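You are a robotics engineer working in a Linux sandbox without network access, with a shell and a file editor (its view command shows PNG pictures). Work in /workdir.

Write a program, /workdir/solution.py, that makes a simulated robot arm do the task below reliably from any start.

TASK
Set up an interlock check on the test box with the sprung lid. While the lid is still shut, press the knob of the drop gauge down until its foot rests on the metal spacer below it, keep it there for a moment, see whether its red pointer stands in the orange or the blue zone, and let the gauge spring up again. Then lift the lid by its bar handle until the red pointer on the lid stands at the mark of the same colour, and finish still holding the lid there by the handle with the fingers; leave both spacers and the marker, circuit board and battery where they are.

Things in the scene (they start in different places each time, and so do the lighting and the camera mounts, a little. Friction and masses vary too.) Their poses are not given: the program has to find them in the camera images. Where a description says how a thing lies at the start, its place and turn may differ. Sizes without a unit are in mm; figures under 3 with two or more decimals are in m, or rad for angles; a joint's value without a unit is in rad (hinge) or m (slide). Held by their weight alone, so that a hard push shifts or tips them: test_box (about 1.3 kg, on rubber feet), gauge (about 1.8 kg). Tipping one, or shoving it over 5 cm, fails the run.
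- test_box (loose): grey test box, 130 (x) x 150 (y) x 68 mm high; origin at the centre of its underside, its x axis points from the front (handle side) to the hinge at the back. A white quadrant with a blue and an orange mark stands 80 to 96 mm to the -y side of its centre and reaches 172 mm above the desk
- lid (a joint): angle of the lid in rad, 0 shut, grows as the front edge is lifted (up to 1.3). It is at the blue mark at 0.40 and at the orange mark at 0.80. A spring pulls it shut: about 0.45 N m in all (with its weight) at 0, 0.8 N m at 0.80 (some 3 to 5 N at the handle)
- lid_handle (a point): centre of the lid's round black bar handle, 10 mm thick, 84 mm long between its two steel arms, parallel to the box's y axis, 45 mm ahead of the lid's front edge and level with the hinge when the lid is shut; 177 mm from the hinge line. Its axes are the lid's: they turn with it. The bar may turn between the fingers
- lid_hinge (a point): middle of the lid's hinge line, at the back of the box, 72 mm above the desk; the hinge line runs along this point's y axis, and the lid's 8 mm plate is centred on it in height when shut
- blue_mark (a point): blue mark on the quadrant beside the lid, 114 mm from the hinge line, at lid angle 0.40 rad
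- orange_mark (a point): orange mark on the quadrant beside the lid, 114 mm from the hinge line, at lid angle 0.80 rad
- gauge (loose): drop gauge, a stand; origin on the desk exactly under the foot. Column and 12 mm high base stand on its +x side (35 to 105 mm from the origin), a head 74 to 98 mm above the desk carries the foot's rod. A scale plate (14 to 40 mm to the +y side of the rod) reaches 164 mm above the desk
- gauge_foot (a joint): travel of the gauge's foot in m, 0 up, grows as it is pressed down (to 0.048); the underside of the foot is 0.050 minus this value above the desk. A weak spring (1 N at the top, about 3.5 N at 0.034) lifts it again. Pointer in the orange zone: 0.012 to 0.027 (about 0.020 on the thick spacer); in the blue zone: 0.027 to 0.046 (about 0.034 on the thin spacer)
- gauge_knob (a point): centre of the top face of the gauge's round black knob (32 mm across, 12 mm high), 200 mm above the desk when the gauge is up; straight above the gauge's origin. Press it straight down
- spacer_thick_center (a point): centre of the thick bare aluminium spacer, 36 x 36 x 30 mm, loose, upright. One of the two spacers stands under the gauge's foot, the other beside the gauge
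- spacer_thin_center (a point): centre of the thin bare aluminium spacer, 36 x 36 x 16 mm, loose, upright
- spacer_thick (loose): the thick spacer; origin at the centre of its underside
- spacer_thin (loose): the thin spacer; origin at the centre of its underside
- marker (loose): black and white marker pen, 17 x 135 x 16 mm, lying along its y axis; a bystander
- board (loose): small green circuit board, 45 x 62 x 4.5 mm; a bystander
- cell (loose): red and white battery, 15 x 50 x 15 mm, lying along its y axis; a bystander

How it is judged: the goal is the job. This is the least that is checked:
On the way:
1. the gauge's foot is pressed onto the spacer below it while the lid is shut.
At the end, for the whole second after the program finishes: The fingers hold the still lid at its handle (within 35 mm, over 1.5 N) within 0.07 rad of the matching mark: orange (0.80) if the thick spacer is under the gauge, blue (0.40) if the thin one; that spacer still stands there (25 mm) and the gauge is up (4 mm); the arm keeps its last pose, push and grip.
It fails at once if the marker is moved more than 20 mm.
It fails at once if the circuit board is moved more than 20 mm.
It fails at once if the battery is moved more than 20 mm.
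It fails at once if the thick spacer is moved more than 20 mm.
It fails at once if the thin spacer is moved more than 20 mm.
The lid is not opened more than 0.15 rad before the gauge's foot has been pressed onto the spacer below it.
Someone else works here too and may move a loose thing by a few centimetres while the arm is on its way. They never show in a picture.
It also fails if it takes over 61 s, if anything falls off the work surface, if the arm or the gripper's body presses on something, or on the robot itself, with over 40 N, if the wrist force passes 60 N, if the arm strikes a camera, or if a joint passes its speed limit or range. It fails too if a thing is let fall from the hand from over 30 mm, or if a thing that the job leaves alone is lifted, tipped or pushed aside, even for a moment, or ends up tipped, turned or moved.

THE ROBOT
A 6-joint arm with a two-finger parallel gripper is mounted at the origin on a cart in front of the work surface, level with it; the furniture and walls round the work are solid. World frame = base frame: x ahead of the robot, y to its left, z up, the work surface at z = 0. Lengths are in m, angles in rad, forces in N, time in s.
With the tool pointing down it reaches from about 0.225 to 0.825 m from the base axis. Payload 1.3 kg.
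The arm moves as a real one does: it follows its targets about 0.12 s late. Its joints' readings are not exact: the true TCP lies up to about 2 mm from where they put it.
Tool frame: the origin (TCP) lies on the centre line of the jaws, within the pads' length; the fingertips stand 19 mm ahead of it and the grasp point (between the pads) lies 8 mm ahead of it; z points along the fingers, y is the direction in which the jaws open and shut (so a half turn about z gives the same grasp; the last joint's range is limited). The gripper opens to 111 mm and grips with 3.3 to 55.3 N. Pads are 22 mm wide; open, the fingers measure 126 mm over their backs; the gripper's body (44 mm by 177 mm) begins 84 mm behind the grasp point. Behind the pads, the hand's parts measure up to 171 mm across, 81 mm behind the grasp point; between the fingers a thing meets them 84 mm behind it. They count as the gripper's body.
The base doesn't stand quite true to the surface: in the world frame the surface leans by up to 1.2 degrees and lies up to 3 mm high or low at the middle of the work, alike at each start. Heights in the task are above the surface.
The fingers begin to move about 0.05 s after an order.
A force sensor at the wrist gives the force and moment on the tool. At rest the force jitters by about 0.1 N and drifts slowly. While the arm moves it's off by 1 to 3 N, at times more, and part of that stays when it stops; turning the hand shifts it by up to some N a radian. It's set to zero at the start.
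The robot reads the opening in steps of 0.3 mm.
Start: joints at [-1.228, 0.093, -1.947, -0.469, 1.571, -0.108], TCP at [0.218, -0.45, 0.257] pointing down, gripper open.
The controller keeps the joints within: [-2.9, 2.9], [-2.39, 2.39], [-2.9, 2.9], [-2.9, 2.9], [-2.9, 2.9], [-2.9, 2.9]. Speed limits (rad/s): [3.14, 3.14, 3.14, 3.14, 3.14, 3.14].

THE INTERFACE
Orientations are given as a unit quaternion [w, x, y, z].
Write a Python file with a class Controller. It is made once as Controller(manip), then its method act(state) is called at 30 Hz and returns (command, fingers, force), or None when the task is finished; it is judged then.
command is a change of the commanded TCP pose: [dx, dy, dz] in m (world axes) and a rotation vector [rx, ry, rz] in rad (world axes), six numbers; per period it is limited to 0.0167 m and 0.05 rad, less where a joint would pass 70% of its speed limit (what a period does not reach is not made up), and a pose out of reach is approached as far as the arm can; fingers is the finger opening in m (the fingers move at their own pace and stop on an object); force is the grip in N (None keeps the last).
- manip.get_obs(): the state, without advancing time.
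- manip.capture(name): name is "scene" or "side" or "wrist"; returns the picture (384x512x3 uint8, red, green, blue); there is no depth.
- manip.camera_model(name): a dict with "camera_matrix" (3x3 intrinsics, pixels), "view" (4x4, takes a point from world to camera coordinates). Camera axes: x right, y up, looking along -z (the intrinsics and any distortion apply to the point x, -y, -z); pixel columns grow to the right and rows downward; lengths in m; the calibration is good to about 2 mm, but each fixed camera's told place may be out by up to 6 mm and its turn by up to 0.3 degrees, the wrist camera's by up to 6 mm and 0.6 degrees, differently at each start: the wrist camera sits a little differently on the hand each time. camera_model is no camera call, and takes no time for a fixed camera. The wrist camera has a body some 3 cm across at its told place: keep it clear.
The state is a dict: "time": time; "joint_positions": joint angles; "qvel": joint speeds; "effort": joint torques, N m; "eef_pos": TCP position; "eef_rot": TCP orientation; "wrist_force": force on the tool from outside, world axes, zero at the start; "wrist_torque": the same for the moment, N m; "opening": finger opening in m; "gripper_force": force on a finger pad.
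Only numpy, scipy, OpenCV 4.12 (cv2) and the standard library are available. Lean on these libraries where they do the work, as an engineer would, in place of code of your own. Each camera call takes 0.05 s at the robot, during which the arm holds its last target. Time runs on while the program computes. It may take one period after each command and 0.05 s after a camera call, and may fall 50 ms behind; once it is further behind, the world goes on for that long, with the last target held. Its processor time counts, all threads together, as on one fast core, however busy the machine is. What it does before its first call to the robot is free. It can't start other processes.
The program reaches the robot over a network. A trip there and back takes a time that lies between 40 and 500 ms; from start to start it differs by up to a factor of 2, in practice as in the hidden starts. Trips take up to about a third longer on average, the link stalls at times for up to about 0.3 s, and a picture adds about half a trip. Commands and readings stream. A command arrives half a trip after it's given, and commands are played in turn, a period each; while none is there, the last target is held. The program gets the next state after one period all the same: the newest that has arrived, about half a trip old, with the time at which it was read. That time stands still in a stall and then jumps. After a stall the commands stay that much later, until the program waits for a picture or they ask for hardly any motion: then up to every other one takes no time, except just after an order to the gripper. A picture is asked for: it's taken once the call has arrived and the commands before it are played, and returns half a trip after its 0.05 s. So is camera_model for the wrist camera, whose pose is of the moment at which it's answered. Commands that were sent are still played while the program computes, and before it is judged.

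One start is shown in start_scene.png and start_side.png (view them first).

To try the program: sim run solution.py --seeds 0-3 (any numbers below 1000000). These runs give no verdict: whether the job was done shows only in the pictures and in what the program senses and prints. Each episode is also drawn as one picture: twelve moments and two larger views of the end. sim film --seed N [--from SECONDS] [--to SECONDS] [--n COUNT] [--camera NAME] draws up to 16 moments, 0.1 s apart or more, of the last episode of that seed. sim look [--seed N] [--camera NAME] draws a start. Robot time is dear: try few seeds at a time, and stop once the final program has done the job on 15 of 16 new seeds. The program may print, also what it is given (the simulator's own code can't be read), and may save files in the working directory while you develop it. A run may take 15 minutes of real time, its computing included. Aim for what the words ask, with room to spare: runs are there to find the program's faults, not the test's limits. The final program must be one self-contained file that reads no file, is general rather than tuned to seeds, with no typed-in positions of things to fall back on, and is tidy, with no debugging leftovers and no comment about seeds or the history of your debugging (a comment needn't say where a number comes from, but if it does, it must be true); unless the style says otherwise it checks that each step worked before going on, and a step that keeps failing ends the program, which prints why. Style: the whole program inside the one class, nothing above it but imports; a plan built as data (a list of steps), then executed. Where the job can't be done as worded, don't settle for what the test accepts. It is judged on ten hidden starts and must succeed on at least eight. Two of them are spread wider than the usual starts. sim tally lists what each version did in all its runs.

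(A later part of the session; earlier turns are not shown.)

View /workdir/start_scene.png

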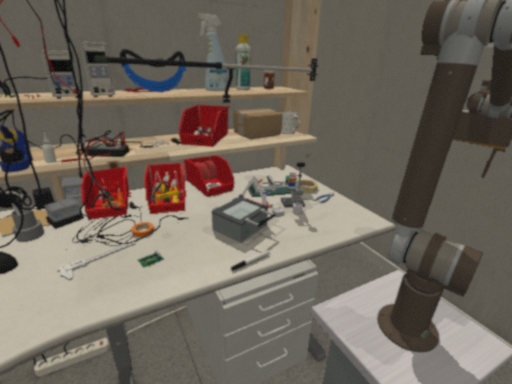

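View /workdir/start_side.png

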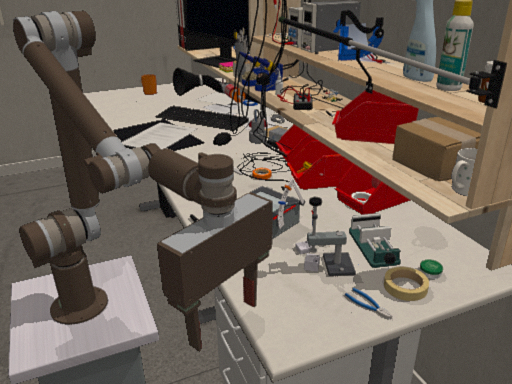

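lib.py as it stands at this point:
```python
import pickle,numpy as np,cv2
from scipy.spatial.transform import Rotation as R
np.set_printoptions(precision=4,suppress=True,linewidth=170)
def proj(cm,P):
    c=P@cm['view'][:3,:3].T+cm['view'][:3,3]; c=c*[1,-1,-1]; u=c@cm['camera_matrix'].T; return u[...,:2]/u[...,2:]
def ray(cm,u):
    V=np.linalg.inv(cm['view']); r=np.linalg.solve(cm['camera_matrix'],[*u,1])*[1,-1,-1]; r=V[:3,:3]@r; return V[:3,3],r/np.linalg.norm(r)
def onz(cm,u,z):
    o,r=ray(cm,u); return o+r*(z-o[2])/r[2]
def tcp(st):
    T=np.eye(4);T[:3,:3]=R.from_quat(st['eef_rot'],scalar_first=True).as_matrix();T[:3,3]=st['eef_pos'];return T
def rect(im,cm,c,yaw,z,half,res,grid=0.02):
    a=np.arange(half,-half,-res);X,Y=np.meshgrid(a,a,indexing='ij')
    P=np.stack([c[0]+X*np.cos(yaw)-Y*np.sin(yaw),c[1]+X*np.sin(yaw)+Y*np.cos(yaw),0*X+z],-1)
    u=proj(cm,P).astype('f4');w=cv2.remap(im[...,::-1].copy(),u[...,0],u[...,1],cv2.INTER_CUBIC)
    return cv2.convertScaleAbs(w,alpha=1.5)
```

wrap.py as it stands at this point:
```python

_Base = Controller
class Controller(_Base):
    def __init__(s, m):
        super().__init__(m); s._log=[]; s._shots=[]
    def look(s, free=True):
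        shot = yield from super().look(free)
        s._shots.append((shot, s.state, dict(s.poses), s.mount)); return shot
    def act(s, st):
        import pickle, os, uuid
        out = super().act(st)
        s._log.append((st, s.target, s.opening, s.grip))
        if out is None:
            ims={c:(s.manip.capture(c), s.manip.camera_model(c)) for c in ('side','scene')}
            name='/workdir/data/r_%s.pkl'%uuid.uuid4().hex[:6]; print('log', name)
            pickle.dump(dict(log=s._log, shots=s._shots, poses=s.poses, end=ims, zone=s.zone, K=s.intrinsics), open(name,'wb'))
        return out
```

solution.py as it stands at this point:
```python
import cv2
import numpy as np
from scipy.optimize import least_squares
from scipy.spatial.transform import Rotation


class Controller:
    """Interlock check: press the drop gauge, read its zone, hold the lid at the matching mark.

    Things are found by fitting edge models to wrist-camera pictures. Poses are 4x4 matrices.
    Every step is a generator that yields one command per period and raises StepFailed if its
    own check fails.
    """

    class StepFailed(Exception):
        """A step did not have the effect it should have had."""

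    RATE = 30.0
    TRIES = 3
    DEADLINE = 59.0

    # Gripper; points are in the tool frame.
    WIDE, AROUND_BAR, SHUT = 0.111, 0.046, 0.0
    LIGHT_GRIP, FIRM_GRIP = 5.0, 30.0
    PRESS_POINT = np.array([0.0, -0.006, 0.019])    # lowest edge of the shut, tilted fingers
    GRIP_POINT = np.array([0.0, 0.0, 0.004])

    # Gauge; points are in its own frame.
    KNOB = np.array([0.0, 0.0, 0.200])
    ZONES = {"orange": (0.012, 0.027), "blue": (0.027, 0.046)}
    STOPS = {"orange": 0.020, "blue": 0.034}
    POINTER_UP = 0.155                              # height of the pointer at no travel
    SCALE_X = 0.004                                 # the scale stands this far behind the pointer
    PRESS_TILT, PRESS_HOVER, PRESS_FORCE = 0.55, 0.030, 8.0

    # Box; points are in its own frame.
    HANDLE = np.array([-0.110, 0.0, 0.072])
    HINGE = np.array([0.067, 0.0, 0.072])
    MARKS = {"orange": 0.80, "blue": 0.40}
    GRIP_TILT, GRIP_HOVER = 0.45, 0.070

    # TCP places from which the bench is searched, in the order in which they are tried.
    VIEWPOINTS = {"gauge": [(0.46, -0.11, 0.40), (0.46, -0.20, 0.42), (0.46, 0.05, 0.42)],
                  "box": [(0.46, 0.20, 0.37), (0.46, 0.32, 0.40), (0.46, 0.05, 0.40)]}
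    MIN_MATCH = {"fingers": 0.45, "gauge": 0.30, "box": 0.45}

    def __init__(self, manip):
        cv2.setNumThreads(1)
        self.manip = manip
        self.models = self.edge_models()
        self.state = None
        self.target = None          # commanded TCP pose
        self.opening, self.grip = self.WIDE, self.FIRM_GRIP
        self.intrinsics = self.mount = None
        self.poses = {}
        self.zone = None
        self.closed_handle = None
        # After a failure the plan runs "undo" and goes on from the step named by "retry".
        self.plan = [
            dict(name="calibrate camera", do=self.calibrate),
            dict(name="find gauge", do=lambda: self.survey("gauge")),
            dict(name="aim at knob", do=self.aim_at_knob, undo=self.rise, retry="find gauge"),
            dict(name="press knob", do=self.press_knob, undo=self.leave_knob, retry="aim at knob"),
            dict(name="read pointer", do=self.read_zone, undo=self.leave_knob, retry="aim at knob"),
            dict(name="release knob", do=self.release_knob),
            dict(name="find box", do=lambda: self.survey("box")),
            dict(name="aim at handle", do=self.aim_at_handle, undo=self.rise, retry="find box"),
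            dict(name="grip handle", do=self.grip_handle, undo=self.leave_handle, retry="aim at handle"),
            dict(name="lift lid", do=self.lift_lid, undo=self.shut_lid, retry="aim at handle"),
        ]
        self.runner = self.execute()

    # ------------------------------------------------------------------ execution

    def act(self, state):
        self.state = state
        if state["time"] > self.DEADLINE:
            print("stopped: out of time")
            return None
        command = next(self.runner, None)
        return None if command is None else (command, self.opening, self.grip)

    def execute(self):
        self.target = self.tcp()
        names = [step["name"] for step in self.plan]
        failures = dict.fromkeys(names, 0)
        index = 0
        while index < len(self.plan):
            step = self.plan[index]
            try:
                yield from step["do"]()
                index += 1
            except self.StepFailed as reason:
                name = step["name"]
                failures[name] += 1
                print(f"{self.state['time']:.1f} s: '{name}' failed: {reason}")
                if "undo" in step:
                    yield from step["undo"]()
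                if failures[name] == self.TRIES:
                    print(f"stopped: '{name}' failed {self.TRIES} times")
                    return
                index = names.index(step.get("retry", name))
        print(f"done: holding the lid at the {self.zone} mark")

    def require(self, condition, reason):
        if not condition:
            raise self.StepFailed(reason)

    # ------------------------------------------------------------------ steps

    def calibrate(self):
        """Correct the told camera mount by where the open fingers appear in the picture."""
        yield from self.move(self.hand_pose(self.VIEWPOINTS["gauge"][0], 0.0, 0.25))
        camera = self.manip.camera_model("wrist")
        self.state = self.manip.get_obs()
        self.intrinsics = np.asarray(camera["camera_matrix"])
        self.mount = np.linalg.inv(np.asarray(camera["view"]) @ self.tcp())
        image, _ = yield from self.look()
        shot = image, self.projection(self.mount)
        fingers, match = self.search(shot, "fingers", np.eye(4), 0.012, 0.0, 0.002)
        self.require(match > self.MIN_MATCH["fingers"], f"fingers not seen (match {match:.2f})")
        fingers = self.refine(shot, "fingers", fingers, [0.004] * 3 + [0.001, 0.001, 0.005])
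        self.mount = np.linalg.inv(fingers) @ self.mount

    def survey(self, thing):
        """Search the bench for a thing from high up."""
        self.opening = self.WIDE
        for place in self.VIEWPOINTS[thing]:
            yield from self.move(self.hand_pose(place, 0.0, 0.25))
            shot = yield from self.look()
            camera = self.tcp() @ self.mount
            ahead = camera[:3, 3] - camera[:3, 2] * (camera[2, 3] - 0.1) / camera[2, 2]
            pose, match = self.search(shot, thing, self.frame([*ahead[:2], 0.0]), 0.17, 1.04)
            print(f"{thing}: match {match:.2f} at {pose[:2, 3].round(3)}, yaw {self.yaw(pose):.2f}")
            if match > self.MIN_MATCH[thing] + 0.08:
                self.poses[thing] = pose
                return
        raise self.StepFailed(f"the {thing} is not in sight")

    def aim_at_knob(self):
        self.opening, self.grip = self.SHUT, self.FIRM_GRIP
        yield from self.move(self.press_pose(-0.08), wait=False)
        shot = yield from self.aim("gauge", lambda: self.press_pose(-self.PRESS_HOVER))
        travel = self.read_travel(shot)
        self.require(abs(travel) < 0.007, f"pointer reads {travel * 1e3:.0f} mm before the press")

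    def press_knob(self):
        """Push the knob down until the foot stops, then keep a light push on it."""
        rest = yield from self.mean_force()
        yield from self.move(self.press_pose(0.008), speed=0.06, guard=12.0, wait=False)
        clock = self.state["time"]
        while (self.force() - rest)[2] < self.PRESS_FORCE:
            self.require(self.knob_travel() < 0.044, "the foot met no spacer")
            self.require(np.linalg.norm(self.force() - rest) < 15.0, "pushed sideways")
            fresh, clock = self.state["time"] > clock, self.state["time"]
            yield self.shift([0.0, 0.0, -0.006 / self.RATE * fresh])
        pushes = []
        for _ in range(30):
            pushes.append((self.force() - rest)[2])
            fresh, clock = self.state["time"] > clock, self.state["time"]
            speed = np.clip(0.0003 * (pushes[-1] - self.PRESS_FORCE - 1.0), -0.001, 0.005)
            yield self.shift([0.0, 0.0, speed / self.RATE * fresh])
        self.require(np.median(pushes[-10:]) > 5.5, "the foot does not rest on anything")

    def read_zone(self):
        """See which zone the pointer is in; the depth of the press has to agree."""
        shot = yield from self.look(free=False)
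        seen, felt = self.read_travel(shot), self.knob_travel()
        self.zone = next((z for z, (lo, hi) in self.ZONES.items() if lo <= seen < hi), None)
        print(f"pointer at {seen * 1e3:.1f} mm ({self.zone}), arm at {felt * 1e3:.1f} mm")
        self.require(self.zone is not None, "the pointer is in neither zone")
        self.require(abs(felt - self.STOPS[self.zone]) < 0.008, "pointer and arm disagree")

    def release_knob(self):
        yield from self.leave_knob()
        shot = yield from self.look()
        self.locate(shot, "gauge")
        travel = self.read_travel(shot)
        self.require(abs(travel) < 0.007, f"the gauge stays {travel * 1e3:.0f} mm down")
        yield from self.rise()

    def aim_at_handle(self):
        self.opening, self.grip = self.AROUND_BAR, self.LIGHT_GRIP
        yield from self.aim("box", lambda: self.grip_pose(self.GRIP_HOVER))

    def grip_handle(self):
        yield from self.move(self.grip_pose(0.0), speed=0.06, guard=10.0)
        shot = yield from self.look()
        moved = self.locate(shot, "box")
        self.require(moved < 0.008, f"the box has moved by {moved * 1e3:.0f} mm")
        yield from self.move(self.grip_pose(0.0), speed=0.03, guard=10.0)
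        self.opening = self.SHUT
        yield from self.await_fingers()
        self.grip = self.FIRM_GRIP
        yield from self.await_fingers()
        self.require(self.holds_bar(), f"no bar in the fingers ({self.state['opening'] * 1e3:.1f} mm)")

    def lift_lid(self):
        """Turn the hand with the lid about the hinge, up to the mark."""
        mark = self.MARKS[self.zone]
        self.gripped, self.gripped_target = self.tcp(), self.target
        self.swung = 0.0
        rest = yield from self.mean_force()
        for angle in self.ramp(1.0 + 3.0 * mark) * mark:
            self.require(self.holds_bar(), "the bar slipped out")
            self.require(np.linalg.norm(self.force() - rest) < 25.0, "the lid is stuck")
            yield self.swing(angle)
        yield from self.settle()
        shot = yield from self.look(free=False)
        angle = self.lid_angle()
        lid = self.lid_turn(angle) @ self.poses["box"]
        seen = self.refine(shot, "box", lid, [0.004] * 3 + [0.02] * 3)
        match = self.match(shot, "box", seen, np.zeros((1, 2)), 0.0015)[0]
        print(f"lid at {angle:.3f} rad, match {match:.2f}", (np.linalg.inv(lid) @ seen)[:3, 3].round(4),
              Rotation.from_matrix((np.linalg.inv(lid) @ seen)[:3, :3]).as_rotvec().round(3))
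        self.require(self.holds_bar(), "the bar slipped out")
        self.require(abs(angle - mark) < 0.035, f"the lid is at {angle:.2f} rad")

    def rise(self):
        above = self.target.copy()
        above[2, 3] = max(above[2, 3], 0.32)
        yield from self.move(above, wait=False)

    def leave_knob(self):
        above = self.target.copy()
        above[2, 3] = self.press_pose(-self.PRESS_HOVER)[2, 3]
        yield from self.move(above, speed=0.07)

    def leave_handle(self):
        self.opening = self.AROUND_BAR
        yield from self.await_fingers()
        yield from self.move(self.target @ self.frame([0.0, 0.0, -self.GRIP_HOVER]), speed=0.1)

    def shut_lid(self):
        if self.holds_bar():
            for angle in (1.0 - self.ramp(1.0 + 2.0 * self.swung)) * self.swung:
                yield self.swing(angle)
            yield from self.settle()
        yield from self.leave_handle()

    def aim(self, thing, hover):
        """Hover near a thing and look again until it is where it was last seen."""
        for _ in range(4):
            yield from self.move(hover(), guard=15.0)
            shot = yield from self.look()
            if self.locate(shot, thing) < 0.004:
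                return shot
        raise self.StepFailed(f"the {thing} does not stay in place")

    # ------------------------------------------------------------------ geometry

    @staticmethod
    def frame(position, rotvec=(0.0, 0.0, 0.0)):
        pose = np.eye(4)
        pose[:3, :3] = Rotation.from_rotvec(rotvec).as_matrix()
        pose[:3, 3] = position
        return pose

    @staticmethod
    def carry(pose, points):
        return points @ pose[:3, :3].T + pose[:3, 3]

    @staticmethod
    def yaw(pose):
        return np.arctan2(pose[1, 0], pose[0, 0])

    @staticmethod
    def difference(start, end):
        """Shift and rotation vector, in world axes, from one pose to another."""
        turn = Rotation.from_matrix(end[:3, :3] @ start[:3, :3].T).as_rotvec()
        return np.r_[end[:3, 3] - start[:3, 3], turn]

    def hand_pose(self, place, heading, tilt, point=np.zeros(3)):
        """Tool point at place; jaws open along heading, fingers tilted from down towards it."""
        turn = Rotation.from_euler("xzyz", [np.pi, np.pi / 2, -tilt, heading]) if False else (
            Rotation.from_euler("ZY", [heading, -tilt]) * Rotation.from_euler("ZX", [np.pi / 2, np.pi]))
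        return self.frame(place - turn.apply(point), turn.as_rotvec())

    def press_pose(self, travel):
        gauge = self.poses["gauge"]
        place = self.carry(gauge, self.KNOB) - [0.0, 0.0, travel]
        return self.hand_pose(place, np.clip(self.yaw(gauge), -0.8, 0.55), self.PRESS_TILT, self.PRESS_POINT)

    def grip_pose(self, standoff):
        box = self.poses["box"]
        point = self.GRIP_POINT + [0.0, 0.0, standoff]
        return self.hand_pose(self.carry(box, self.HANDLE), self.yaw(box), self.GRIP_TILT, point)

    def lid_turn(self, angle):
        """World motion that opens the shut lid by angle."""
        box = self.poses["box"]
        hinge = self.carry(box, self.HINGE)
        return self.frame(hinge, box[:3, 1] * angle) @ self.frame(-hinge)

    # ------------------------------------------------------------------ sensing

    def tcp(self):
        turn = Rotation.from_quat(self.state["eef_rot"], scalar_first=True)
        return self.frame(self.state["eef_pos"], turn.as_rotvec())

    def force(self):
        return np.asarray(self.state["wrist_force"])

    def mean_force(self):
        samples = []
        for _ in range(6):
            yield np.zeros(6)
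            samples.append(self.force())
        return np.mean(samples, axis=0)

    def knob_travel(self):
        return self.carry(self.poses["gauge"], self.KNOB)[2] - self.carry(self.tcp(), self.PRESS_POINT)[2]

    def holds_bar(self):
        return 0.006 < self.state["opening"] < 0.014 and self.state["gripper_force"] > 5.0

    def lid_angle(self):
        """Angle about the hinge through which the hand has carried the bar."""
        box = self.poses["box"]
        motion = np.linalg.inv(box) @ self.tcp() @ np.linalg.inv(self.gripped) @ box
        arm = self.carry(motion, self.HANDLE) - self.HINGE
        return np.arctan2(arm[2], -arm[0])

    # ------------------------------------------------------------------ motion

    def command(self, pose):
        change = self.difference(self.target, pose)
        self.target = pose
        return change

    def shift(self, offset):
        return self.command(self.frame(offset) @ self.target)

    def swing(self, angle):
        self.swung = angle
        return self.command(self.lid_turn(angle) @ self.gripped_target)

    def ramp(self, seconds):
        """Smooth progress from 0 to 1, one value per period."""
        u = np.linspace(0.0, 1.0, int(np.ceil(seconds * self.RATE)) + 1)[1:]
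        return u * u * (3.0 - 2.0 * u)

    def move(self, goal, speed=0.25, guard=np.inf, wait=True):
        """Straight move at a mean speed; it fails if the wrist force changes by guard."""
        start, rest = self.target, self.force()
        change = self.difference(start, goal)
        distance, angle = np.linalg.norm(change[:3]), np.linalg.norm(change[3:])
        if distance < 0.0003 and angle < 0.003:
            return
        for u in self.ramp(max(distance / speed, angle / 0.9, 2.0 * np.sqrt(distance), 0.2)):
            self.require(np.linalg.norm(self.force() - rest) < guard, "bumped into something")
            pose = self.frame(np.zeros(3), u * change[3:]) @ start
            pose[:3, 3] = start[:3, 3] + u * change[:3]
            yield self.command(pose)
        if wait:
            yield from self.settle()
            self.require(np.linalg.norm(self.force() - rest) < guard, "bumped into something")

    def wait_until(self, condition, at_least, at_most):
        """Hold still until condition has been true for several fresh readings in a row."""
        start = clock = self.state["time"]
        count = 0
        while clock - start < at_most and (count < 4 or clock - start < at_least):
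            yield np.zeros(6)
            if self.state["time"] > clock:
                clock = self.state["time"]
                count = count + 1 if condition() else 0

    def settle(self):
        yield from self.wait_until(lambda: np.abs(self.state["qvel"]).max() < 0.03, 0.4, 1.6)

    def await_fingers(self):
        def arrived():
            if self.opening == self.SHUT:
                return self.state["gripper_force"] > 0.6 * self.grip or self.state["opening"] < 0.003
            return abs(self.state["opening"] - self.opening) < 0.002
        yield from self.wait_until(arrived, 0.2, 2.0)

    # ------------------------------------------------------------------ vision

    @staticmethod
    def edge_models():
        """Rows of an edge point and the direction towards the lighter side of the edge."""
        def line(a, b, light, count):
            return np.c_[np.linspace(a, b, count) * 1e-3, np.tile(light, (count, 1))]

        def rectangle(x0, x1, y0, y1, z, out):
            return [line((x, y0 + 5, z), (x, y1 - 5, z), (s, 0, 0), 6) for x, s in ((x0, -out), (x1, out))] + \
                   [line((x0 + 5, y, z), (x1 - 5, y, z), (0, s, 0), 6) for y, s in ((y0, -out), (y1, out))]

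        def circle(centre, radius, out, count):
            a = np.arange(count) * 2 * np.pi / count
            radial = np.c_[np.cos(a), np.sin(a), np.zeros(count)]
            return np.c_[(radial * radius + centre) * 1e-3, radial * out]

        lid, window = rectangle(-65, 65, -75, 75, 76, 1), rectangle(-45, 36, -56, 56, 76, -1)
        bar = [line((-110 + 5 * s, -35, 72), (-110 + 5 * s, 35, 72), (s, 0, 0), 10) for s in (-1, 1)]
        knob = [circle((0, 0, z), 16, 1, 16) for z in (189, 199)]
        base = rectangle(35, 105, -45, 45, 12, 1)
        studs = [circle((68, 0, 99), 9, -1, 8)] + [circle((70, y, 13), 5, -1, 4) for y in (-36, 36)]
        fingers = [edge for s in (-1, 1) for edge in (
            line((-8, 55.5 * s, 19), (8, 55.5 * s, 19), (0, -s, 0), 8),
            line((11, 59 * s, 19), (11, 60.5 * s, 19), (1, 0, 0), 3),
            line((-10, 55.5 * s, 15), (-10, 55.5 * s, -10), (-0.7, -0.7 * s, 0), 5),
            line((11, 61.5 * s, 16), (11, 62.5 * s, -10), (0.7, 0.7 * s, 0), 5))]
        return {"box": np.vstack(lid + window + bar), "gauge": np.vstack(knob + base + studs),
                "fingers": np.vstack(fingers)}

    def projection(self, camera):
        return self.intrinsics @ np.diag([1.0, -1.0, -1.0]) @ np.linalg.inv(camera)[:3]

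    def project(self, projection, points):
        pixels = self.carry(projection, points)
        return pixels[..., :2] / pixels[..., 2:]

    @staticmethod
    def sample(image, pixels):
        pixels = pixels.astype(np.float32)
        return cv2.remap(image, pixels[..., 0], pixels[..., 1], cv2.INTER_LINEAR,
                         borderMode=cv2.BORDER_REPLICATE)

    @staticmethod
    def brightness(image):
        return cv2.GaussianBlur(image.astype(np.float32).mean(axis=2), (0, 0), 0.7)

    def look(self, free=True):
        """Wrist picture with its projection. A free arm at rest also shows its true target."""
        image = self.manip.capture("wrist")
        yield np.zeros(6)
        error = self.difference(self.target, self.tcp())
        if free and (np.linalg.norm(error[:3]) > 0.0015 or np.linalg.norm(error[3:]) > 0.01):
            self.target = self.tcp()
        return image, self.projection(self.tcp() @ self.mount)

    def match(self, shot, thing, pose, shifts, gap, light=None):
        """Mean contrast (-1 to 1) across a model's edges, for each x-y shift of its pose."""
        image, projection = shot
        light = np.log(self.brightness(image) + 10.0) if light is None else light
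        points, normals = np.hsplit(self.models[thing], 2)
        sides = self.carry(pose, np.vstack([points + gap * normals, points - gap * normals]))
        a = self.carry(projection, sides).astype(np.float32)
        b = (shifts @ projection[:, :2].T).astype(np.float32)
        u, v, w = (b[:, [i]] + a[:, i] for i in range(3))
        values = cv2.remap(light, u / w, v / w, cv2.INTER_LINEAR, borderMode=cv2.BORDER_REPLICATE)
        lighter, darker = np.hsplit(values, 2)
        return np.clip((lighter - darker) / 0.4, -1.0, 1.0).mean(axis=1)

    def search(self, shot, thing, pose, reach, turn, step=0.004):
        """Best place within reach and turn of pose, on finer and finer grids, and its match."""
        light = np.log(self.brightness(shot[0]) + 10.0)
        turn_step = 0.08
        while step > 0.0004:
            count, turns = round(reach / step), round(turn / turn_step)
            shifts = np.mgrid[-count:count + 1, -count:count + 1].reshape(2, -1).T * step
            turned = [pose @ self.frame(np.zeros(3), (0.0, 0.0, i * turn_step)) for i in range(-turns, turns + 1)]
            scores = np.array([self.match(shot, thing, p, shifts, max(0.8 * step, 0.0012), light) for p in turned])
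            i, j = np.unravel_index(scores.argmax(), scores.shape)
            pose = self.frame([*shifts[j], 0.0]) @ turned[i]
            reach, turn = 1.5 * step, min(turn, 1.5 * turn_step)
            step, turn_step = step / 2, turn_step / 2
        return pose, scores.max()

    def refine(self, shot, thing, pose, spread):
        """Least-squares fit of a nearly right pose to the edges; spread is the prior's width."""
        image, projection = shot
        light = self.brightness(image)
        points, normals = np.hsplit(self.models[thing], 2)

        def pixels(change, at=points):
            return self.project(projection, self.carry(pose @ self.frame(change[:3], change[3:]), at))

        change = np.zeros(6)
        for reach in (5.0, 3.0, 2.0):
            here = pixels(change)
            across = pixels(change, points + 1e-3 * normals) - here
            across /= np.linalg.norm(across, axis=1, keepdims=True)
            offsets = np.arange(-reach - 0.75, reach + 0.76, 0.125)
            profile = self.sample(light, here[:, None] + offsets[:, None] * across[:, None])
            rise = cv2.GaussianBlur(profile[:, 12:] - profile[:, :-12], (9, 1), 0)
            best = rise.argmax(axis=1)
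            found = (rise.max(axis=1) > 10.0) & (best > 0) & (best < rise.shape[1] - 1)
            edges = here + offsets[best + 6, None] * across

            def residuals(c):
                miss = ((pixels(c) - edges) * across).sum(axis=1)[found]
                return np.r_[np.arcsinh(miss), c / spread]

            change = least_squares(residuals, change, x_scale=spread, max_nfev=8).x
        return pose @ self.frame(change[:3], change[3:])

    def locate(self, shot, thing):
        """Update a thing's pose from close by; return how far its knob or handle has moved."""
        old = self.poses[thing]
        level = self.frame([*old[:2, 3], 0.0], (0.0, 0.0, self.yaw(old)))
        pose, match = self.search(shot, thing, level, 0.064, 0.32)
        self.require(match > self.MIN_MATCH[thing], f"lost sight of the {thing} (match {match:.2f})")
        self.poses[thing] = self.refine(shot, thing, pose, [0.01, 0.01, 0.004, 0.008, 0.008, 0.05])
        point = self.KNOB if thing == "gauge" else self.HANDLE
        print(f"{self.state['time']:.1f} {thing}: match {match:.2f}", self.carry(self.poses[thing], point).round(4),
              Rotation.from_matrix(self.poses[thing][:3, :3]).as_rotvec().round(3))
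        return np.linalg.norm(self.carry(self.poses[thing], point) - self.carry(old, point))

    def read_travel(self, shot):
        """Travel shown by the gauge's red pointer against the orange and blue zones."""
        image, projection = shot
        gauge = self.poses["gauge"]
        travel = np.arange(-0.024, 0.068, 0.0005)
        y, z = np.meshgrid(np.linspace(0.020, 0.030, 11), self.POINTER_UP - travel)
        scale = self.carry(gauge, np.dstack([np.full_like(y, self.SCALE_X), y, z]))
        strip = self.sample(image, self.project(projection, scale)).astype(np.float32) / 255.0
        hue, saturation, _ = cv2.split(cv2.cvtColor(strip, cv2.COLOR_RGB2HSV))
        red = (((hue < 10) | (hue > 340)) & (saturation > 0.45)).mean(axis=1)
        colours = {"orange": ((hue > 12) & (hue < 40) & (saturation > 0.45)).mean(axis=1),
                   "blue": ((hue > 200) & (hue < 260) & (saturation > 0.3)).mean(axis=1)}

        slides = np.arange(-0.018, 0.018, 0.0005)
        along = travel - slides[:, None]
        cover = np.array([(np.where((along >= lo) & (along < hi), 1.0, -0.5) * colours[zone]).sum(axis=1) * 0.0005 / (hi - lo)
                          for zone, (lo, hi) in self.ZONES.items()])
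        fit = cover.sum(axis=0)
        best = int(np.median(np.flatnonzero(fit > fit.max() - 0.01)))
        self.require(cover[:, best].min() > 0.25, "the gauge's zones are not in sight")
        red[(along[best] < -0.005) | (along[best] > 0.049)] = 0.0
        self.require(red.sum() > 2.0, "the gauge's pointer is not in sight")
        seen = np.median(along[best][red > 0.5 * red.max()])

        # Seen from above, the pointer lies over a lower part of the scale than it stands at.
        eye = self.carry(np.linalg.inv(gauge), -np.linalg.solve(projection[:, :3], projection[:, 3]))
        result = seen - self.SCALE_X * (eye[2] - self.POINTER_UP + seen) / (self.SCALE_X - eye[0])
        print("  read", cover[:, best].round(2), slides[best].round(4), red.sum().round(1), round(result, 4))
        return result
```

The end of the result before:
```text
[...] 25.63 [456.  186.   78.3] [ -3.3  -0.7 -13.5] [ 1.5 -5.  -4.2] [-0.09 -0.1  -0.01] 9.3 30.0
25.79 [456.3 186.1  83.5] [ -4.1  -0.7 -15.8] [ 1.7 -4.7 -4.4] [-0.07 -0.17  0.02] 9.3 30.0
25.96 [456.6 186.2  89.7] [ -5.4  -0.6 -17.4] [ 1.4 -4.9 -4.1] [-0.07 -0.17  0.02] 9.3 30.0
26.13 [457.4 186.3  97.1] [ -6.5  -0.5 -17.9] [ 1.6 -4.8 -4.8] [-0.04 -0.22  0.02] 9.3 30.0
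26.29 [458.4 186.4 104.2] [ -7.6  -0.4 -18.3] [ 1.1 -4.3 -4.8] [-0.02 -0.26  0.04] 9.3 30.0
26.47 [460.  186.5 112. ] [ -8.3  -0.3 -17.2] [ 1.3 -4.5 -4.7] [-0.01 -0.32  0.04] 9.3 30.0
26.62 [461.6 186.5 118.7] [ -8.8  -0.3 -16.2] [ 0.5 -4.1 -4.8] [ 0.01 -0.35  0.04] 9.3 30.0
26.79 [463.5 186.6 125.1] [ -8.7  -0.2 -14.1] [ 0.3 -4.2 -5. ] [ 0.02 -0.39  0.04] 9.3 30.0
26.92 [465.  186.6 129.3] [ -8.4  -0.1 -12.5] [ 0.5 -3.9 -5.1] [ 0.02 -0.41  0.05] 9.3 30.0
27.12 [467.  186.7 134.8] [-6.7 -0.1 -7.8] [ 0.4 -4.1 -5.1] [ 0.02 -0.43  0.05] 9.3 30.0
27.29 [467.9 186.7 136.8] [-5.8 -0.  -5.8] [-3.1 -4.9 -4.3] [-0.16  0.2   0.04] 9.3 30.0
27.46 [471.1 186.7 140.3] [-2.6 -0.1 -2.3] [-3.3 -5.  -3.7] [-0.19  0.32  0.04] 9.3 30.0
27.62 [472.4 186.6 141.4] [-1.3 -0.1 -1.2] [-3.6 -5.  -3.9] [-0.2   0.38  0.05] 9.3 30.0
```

```bash
cd /workdir; python3 - <<'E'
s=open('solution.py').read()
def rep(a,b):
    global s
    assert s.count(a)==1,a
    s=s.replace(a,b)
def between(a,b,new):
    global s
    i=s.index(a);j=s.index(b,i);s=s[:i]+new+s[j:]
rep("[0.0, -0.006, 0.019])    #","[0.0, -0.0075, 0.019])   #")
rep("PRESS_TILT, PRESS_HOVER, PRESS_FORCE = 0.55, 0.030, 8.0","PRESS_TILT, PRESS_HOVER = 0.55, 0.030\n    PRESS_FORCE = 6.0                               # rise in force that shows the foot has stopped")
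rep("GRIP_TILT, GRIP_HOVER = 0.45, 0.070","GRIP_TILT, GRIP_HOVER, GRIP_NEAR = 0.45, 0.110, 0.040")
rep('''    MIN_MATCH = {"fingers": 0.45, "gauge": 0.30, "box": 0.45}
''','''    # Least edge match that counts as seen: from afar, and close by where the hand hides a part.
    FAR_MATCH = {"fingers": 0.40, "gauge": 0.40, "box": 0.50}
    NEAR_MATCH = {"gauge": 0.28, "box": 0.33}
    # How far an edge fit may stray from a level pose on the bench: x, y, z and the three turns.
    SPREAD = {"fingers": (0.004, 0.004, 0.004, 0.001, 0.001, 0.005),
              "gauge": (0.010, 0.010, 0.001, 0.008, 0.008, 0.050),
              "box": (0.010, 0.010, 0.004, 0.008, 0.008, 0.050)}
''')
rep("        self.closed_handle = None\n","        self.gripped = self.gripped_target = None   # measured and commanded TCP pose, lid shut\n        self.swung = 0.0            # commanded lid angle\n")
rep('self.MIN_MATCH["fingers"]','self.FAR_MATCH["fingers"]')
rep('''        fingers = self.refine(shot, "fingers", fingers, [0.004] * 3 + [0.001, 0.001, 0.005])
        self.mount = np.linalg.inv(fingers) @ self.mount
''','''        self.mount = np.linalg.inv(self.refine(shot, "fingers", fingers)) @ self.mount
''')
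between('''            print(f"{thing}: match''','''                self.poses[thing] = pose''','''            if match > self.FAR_MATCH[thing]:
                print(f"{thing} found at {pose[:2, 3].round(3)}, turned {self.yaw(pose):.2f} rad")
''')
between('''        shot = yield from self.aim("gauge"''','''    def read_zone''','''        yield from self.aim("gauge", lambda: self.press_pose(-self.PRESS_HOVER))

    def press_knob(self):
        """Push the knob down until the foot stops, then keep a light push on it for a second."""
        yield from self.move(self.press_pose(0.006), speed=0.03, guard=10.0)
        rest = yield from self.mean_force()
        while (self.force() - rest)[2] < self.PRESS_FORCE:
            self.require(self.knob_travel() < 0.042, "the foot met no spacer")
            self.require(np.linalg.norm(self.force() - rest) < 15.0, "the knob pushes sideways")
            yield self.creep(-0.006)
        pushes = []
        for _ in range(int(self.RATE)):
            pushes.append((self.force() - rest)[2])
            yield self.creep(np.clip(0.0003 * (pushes[-1] - self.PRESS_FORCE - 1.0), -0.001, 0.005))
        self.require(np.median(pushes[-10:]) > 0.7 * self.PRESS_FORCE, "the foot rests on nothing")

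''')
rep('''        self.state = state
        if state''','''        self.fresh = self.state is None or state["time"] > self.state["time"]
        self.state = state
        if state''')
rep("        self.state = None\n","        self.state = None\n        self.fresh = True           # False while the link is stalled\n")
rep("abs(travel) < 0.007, f\"the gauge stays","travel < 0.008, f\"the gauge stays")
between('''        yield from self.aim("box"''','''        shot = yield from self.look()
        moved''','''        for standoff in (self.GRIP_HOVER, self.GRIP_NEAR):
            yield from self.aim("box", lambda: self.grip_pose(standoff))

    def grip_handle(self):
        """Centre the bar between the fingers, touch it lightly, then grip it firmly."""
        yield from self.move(self.grip_pose(0.0), speed=0.02, guard=8.0)
''')
rep("speed=0.03, guard=10.0)\n        self.opening = self.SHUT","speed=0.02, guard=8.0)\n        self.opening = self.SHUT")
between('''        angle = self.lid_angle()''','''    def rise''','''        angle = self.lid_angle()
        print(f"lid at {angle:.3f} rad")
        self.require(self.holds_bar(), "the bar slipped out")
        self.require(abs(angle - mark) < 0.035, "the lid is not at the mark")
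        lid = self.refine(shot, "box", self.lid_turn(angle) @ self.poses["box"])
        match = self.match(shot, "box", lid, np.zeros((1, 2)), 0.0015)[0]
        self.require(match > self.NEAR_MATCH["box"], "the lid is not seen where the hand should hold it")

''')
rep('''< 0.004:
                return shot''','''< 0.005:
                return''')
rep('''Rotation.from_euler("xzyz", [np.pi, np.pi / 2, -tilt, heading]) if False else (
            Rotation.from_euler("ZY", [heading, -tilt]) * Rotation.from_euler("ZX", [np.pi / 2, np.pi]))''','''Rotation.from_euler("ZY", [heading, -tilt]) * Rotation.from_euler("ZX", [np.pi / 2, np.pi])''')
rep('''        return self.hand_pose(place, np.clip(self.yaw(gauge), -0.8, 0.55), self.PRESS_TILT, self.PRESS_POINT)''','''        heading = np.clip(self.yaw(gauge), -0.8, 0.55)      # keeps the last joint in its range
        return self.hand_pose(place, heading, self.PRESS_TILT, self.PRESS_POINT)''')
between("    def shift(","    def swing(",'''    def creep(self, upward_speed):
        """One period of slow vertical motion; none while the readings are stale."""
        rise = upward_speed / self.RATE if self.fresh else 0.0
        return self.command(self.frame([0.0, 0.0, rise]) @ self.target)

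''')
between("        for u in self.ramp(max(distance","    def await_fingers",'''        for u in self.ramp(max(distance / speed, angle / 0.9, 2.0 * np.sqrt(distance), 0.2)):
            if np.linalg.norm(self.force() - rest) > guard:
                break
            pose = self.frame(np.zeros(3), u * change[3:]) @ start
            pose[:3, 3] = start[:3, 3] + u * change[:3]
            yield self.command(pose)
        else:
            if wait:
                yield from self.settle()
        if np.linalg.norm(self.force() - rest) > guard:
            yield self.command(self.tcp())
            raise self.StepFailed("bumped into something")

    def wait_until(self, condition, at_least, at_most):
        """Hold still until condition has been true for several fresh readings in a row."""
        start, waited, count = self.state["time"], 0.0, 0
        while waited < at_most and (count < 4 or waited < at_least):
            yield np.zeros(6)
            if self.fresh:
                waited = self.state["time"] - start
                count = count + 1 if condition() else 0

    def settle(self):
        def at_rest():
            near = np.linalg.norm(self.state["eef_pos"] - self.target[:3, 3]) < 0.004
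            return near and np.abs(self.state["qvel"]).max() < 0.03
        yield from self.wait_until(at_rest, 0.4, 1.4)

''')
rep('''    def refine(self, shot, thing, pose, spread):
        """Least-squares fit of a nearly right pose to the edges; spread is the prior's width."""
        image, projection = shot
''','''    def refine(self, shot, thing, pose):
        """Least-squares fit of a nearly right pose to the edges in the picture."""
        image, projection = shot
        spread = np.array(self.SPREAD[thing])
''')
rep("self.MIN_MATCH[thing], f\"lost","self.NEAR_MATCH[thing], f\"lost")
rep("pose, [0.01, 0.01, 0.004, 0.008, 0.008, 0.05])","pose)")
between('''        print(f"{self.state['time']:.1f} {thing}''','''        return np.linalg.norm(self.carry(self.poses''','')
between("        slides = np.arange","        red[(along",'''        # Slide the known zones along the strip to where they cover their colours best.
        step = travel[1] - travel[0]
        along = travel - np.arange(-0.018, 0.018, step)[:, None]
        fit = sum(np.where((along >= lo) & (along < hi), 1.0, -0.5) @ colours[zone] * step / (hi - lo)
                  for zone, (lo, hi) in self.ZONES.items())
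        self.require(fit.max() > 0.6, "the gauge's zones are not in sight")
        best = int(np.median(np.flatnonzero(fit > fit.max() - 0.01)))
''')
between("        result = seen -","        return result","")
rep("        return result","        return seen - self.SCALE_X * (eye[2] - self.POINTER_UP + seen) / (self.SCALE_X - eye[0])")
open('solution.py','w').write(s)
E
cat > wrap.py <<'E'

_Base = Controller
class Controller(_Base):
    def __init__(s, m):
        super().__init__(m); s._log=[]; s._shots=[]
    def look(s, free=True):
        shot = yield from super().look(free)
        s._shots.append((shot, s.state, dict(s.poses), s.mount)); return shot
    def search(s,*a):
        p,m=super().search(*a); s._m=m
        if a[3]!=0.064: print('   search',a[1],round(float(m),2))
        return p,m
    def locate(s,shot,th):
        d=super().locate(shot,th); print('   %.1f %s match %.2f moved %.1f'%(s.state['time'],th,s._m,d*1e3), s.carry(s.poses[th], s.KNOB if th=='gauge' else s.HANDLE).round(4)); return d
    def read_travel(s,shot):
        t=super().read_travel(shot); print('   read %.1f'%(t*1e3)); return t
    def act(s, st):
        import pickle, os, uuid
        out = super().act(st)
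        s._log.append((st, s.target, s.opening, s.grip))
        if out is None:
            ims={c:(s.manip.capture(c), s.manip.camera_model(c)) for c in ('side','scene')}
            name='/workdir/data/r_%s.pkl'%uuid.uuid4().hex[:6]; print('log', name)
            pickle.dump(dict(log=s._log, shots=s._shots, poses=s.poses, end=ims, zone=s.zone, K=s.intrinsics), open(name,'wb'))
        return out
E
cat solution.py wrap.py > dev.py
cat > t2.py <<'E'
from lib import *
from dev import Controller,_Base
for f,gi,pi in (('3f8016',(2,3,5),4),('8e157a',(2,4),3)):
    d=pickle.load(open('data/r_%s.pkl'%f,'rb'));c=Controller(None);c.poses=dict(d['poses'])
    for i in range(2,gi[-1]+1):
        c.state=d['shots'][i][1]
        if i in gi: c.locate(d['shots'][i][0],'gauge')
        c.read_travel(d['shots'][i][0])
        if i==pi: print('felt',c.knob_travel())
    # false maxima
    for i in (1,gi[-1]+1):
        sh=d['shots'][i][0]
        for th in ('gauge','box'):
            print(i,th,[ (lambda r:(r[0][:2,3].round(2).tolist(),round(float(r[1]),2)))(_Base.search(c,sh,th,c.frame([x,y,0]),.06,1.04)) for x in (.43,.56,.69) for y in ((-.25,-.12,0) if i==1 else (.07,.2,.33))])
E
python3 t2.py
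```

```text
   6.7 gauge match 0.49 moved 5.8 [ 0.4765 -0.0963  0.1994]
   read 0.9
   7.6 gauge match 0.50 moved 0.5 [ 0.4769 -0.0965  0.1995]
   read 0.9
   read 32.4
felt 0.03256346648014663
   15.2 gauge match 0.52 moved 2.1 [ 0.4789 -0.0972  0.1992]
   read 0.2
1 gauge [([0.37, -0.19], 0.21), ([0.48, -0.1], 0.82), ([0.48, -0.05], 0.2), ([0.55, -0.19], 0.16), ([0.52, -0.06], 0.25), ([0.52, -0.06], 0.25), ([0.65, -0.2], 0.23), ([0.69, -0.17], 0.29), ([0.67, -0.06], 0.27)]
1 box [([0.39, -0.31], 0.2), ([0.45, -0.06], 0.27), ([0.45, -0.04], 0.29), ([0.62, -0.27], 0.13), ([0.59, -0.12], 0.13), ([0.53, -0.06], 0.13), ([0.7, -0.19], 0.22), ([0.7, -0.17], 0.24), ([0.66, -0.05], 0.19)]
6 gauge [([0.37, 0.13], 0.22), ([0.49, 0.16], 0.25), ([0.44, 0.27], 0.11), ([0.51, 0.05], 0.2), ([0.53, 0.16], 0.2), ([0.61, 0.3], 0.14), ([0.73, 0.13], 0.23), ([0.72, 0.18], 0.28), ([0.74, 0.27], 0.27)]
6 box [([0.48, 0.1], 0.21), ([0.45, 0.16], 0.31), ([0.45, 0.28], 0.18), ([0.57, 0.14], 0.33), ([0.57, 0.19], 0.82), ([0.57, 0.26], 0.14), ([0.74, 0.13], 0.21), ([0.74, 0.15], 0.23), ([0.7, 0.37], 0.12)]
   6.9 gauge match 0.49 moved 3.2 [ 0.5646 -0.1398  0.1997]
   read 2.7
   read 21.0
felt 0.01729485699193023
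   12.2 gauge match 0.42 moved 3.2 [ 0.5669 -0.1422  0.2   ]
   read 2.6
1 gauge [([0.48, -0.31], 0.12), ([0.37, -0.17], 0.21), ([0.44, -0.03], 0.17), ([0.56, -0.19], 0.15), ([0.57, -0.14], 0.55), ([0.53, 0.05], 0.24), ([0.69, -0.24], 0.16), ([0.7, -0.17], 0.23), ([0.68, -0.06], 0.24)]
1 box [([0.38, -0.31], 0.15), ([0.45, -0.07], 0.25), ([0.45, -0.03], 0.2), ([0.55, -0.19], 0.1), ([0.62, -0.1], 0.11), ([0.62, -0.05], 0.1), ([0.71, -0.22], 0.22), ([0.7, -0.17], 0.25), ([0.66, -0.06], 0.24)]
5 gauge [([0.45, 0.14], 0.17), ([0.47, 0.2], 0.22), ([0.44, 0.28], 0.21), ([0.52, 0.06], 0.2), ([0.51, 0.18], 0.22), ([0.61, 0.3], 0.13), ([0.74, 0.13], 0.17), ([0.74, 0.18], 0.2), ([0.73, 0.31], 0.27)]
5 box [([0.38, 0.02], 0.16), ([0.46, 0.2], 0.24), ([0.46, 0.36], 0.18), ([0.61, 0.13], 0.35), ([0.6, 0.16], 0.66), ([0.5, 0.27], 0.18), ([0.65, 0.11], 0.13), ([0.64, 0.17], 0.21), ([0.74, 0.28], 0.12)]
```

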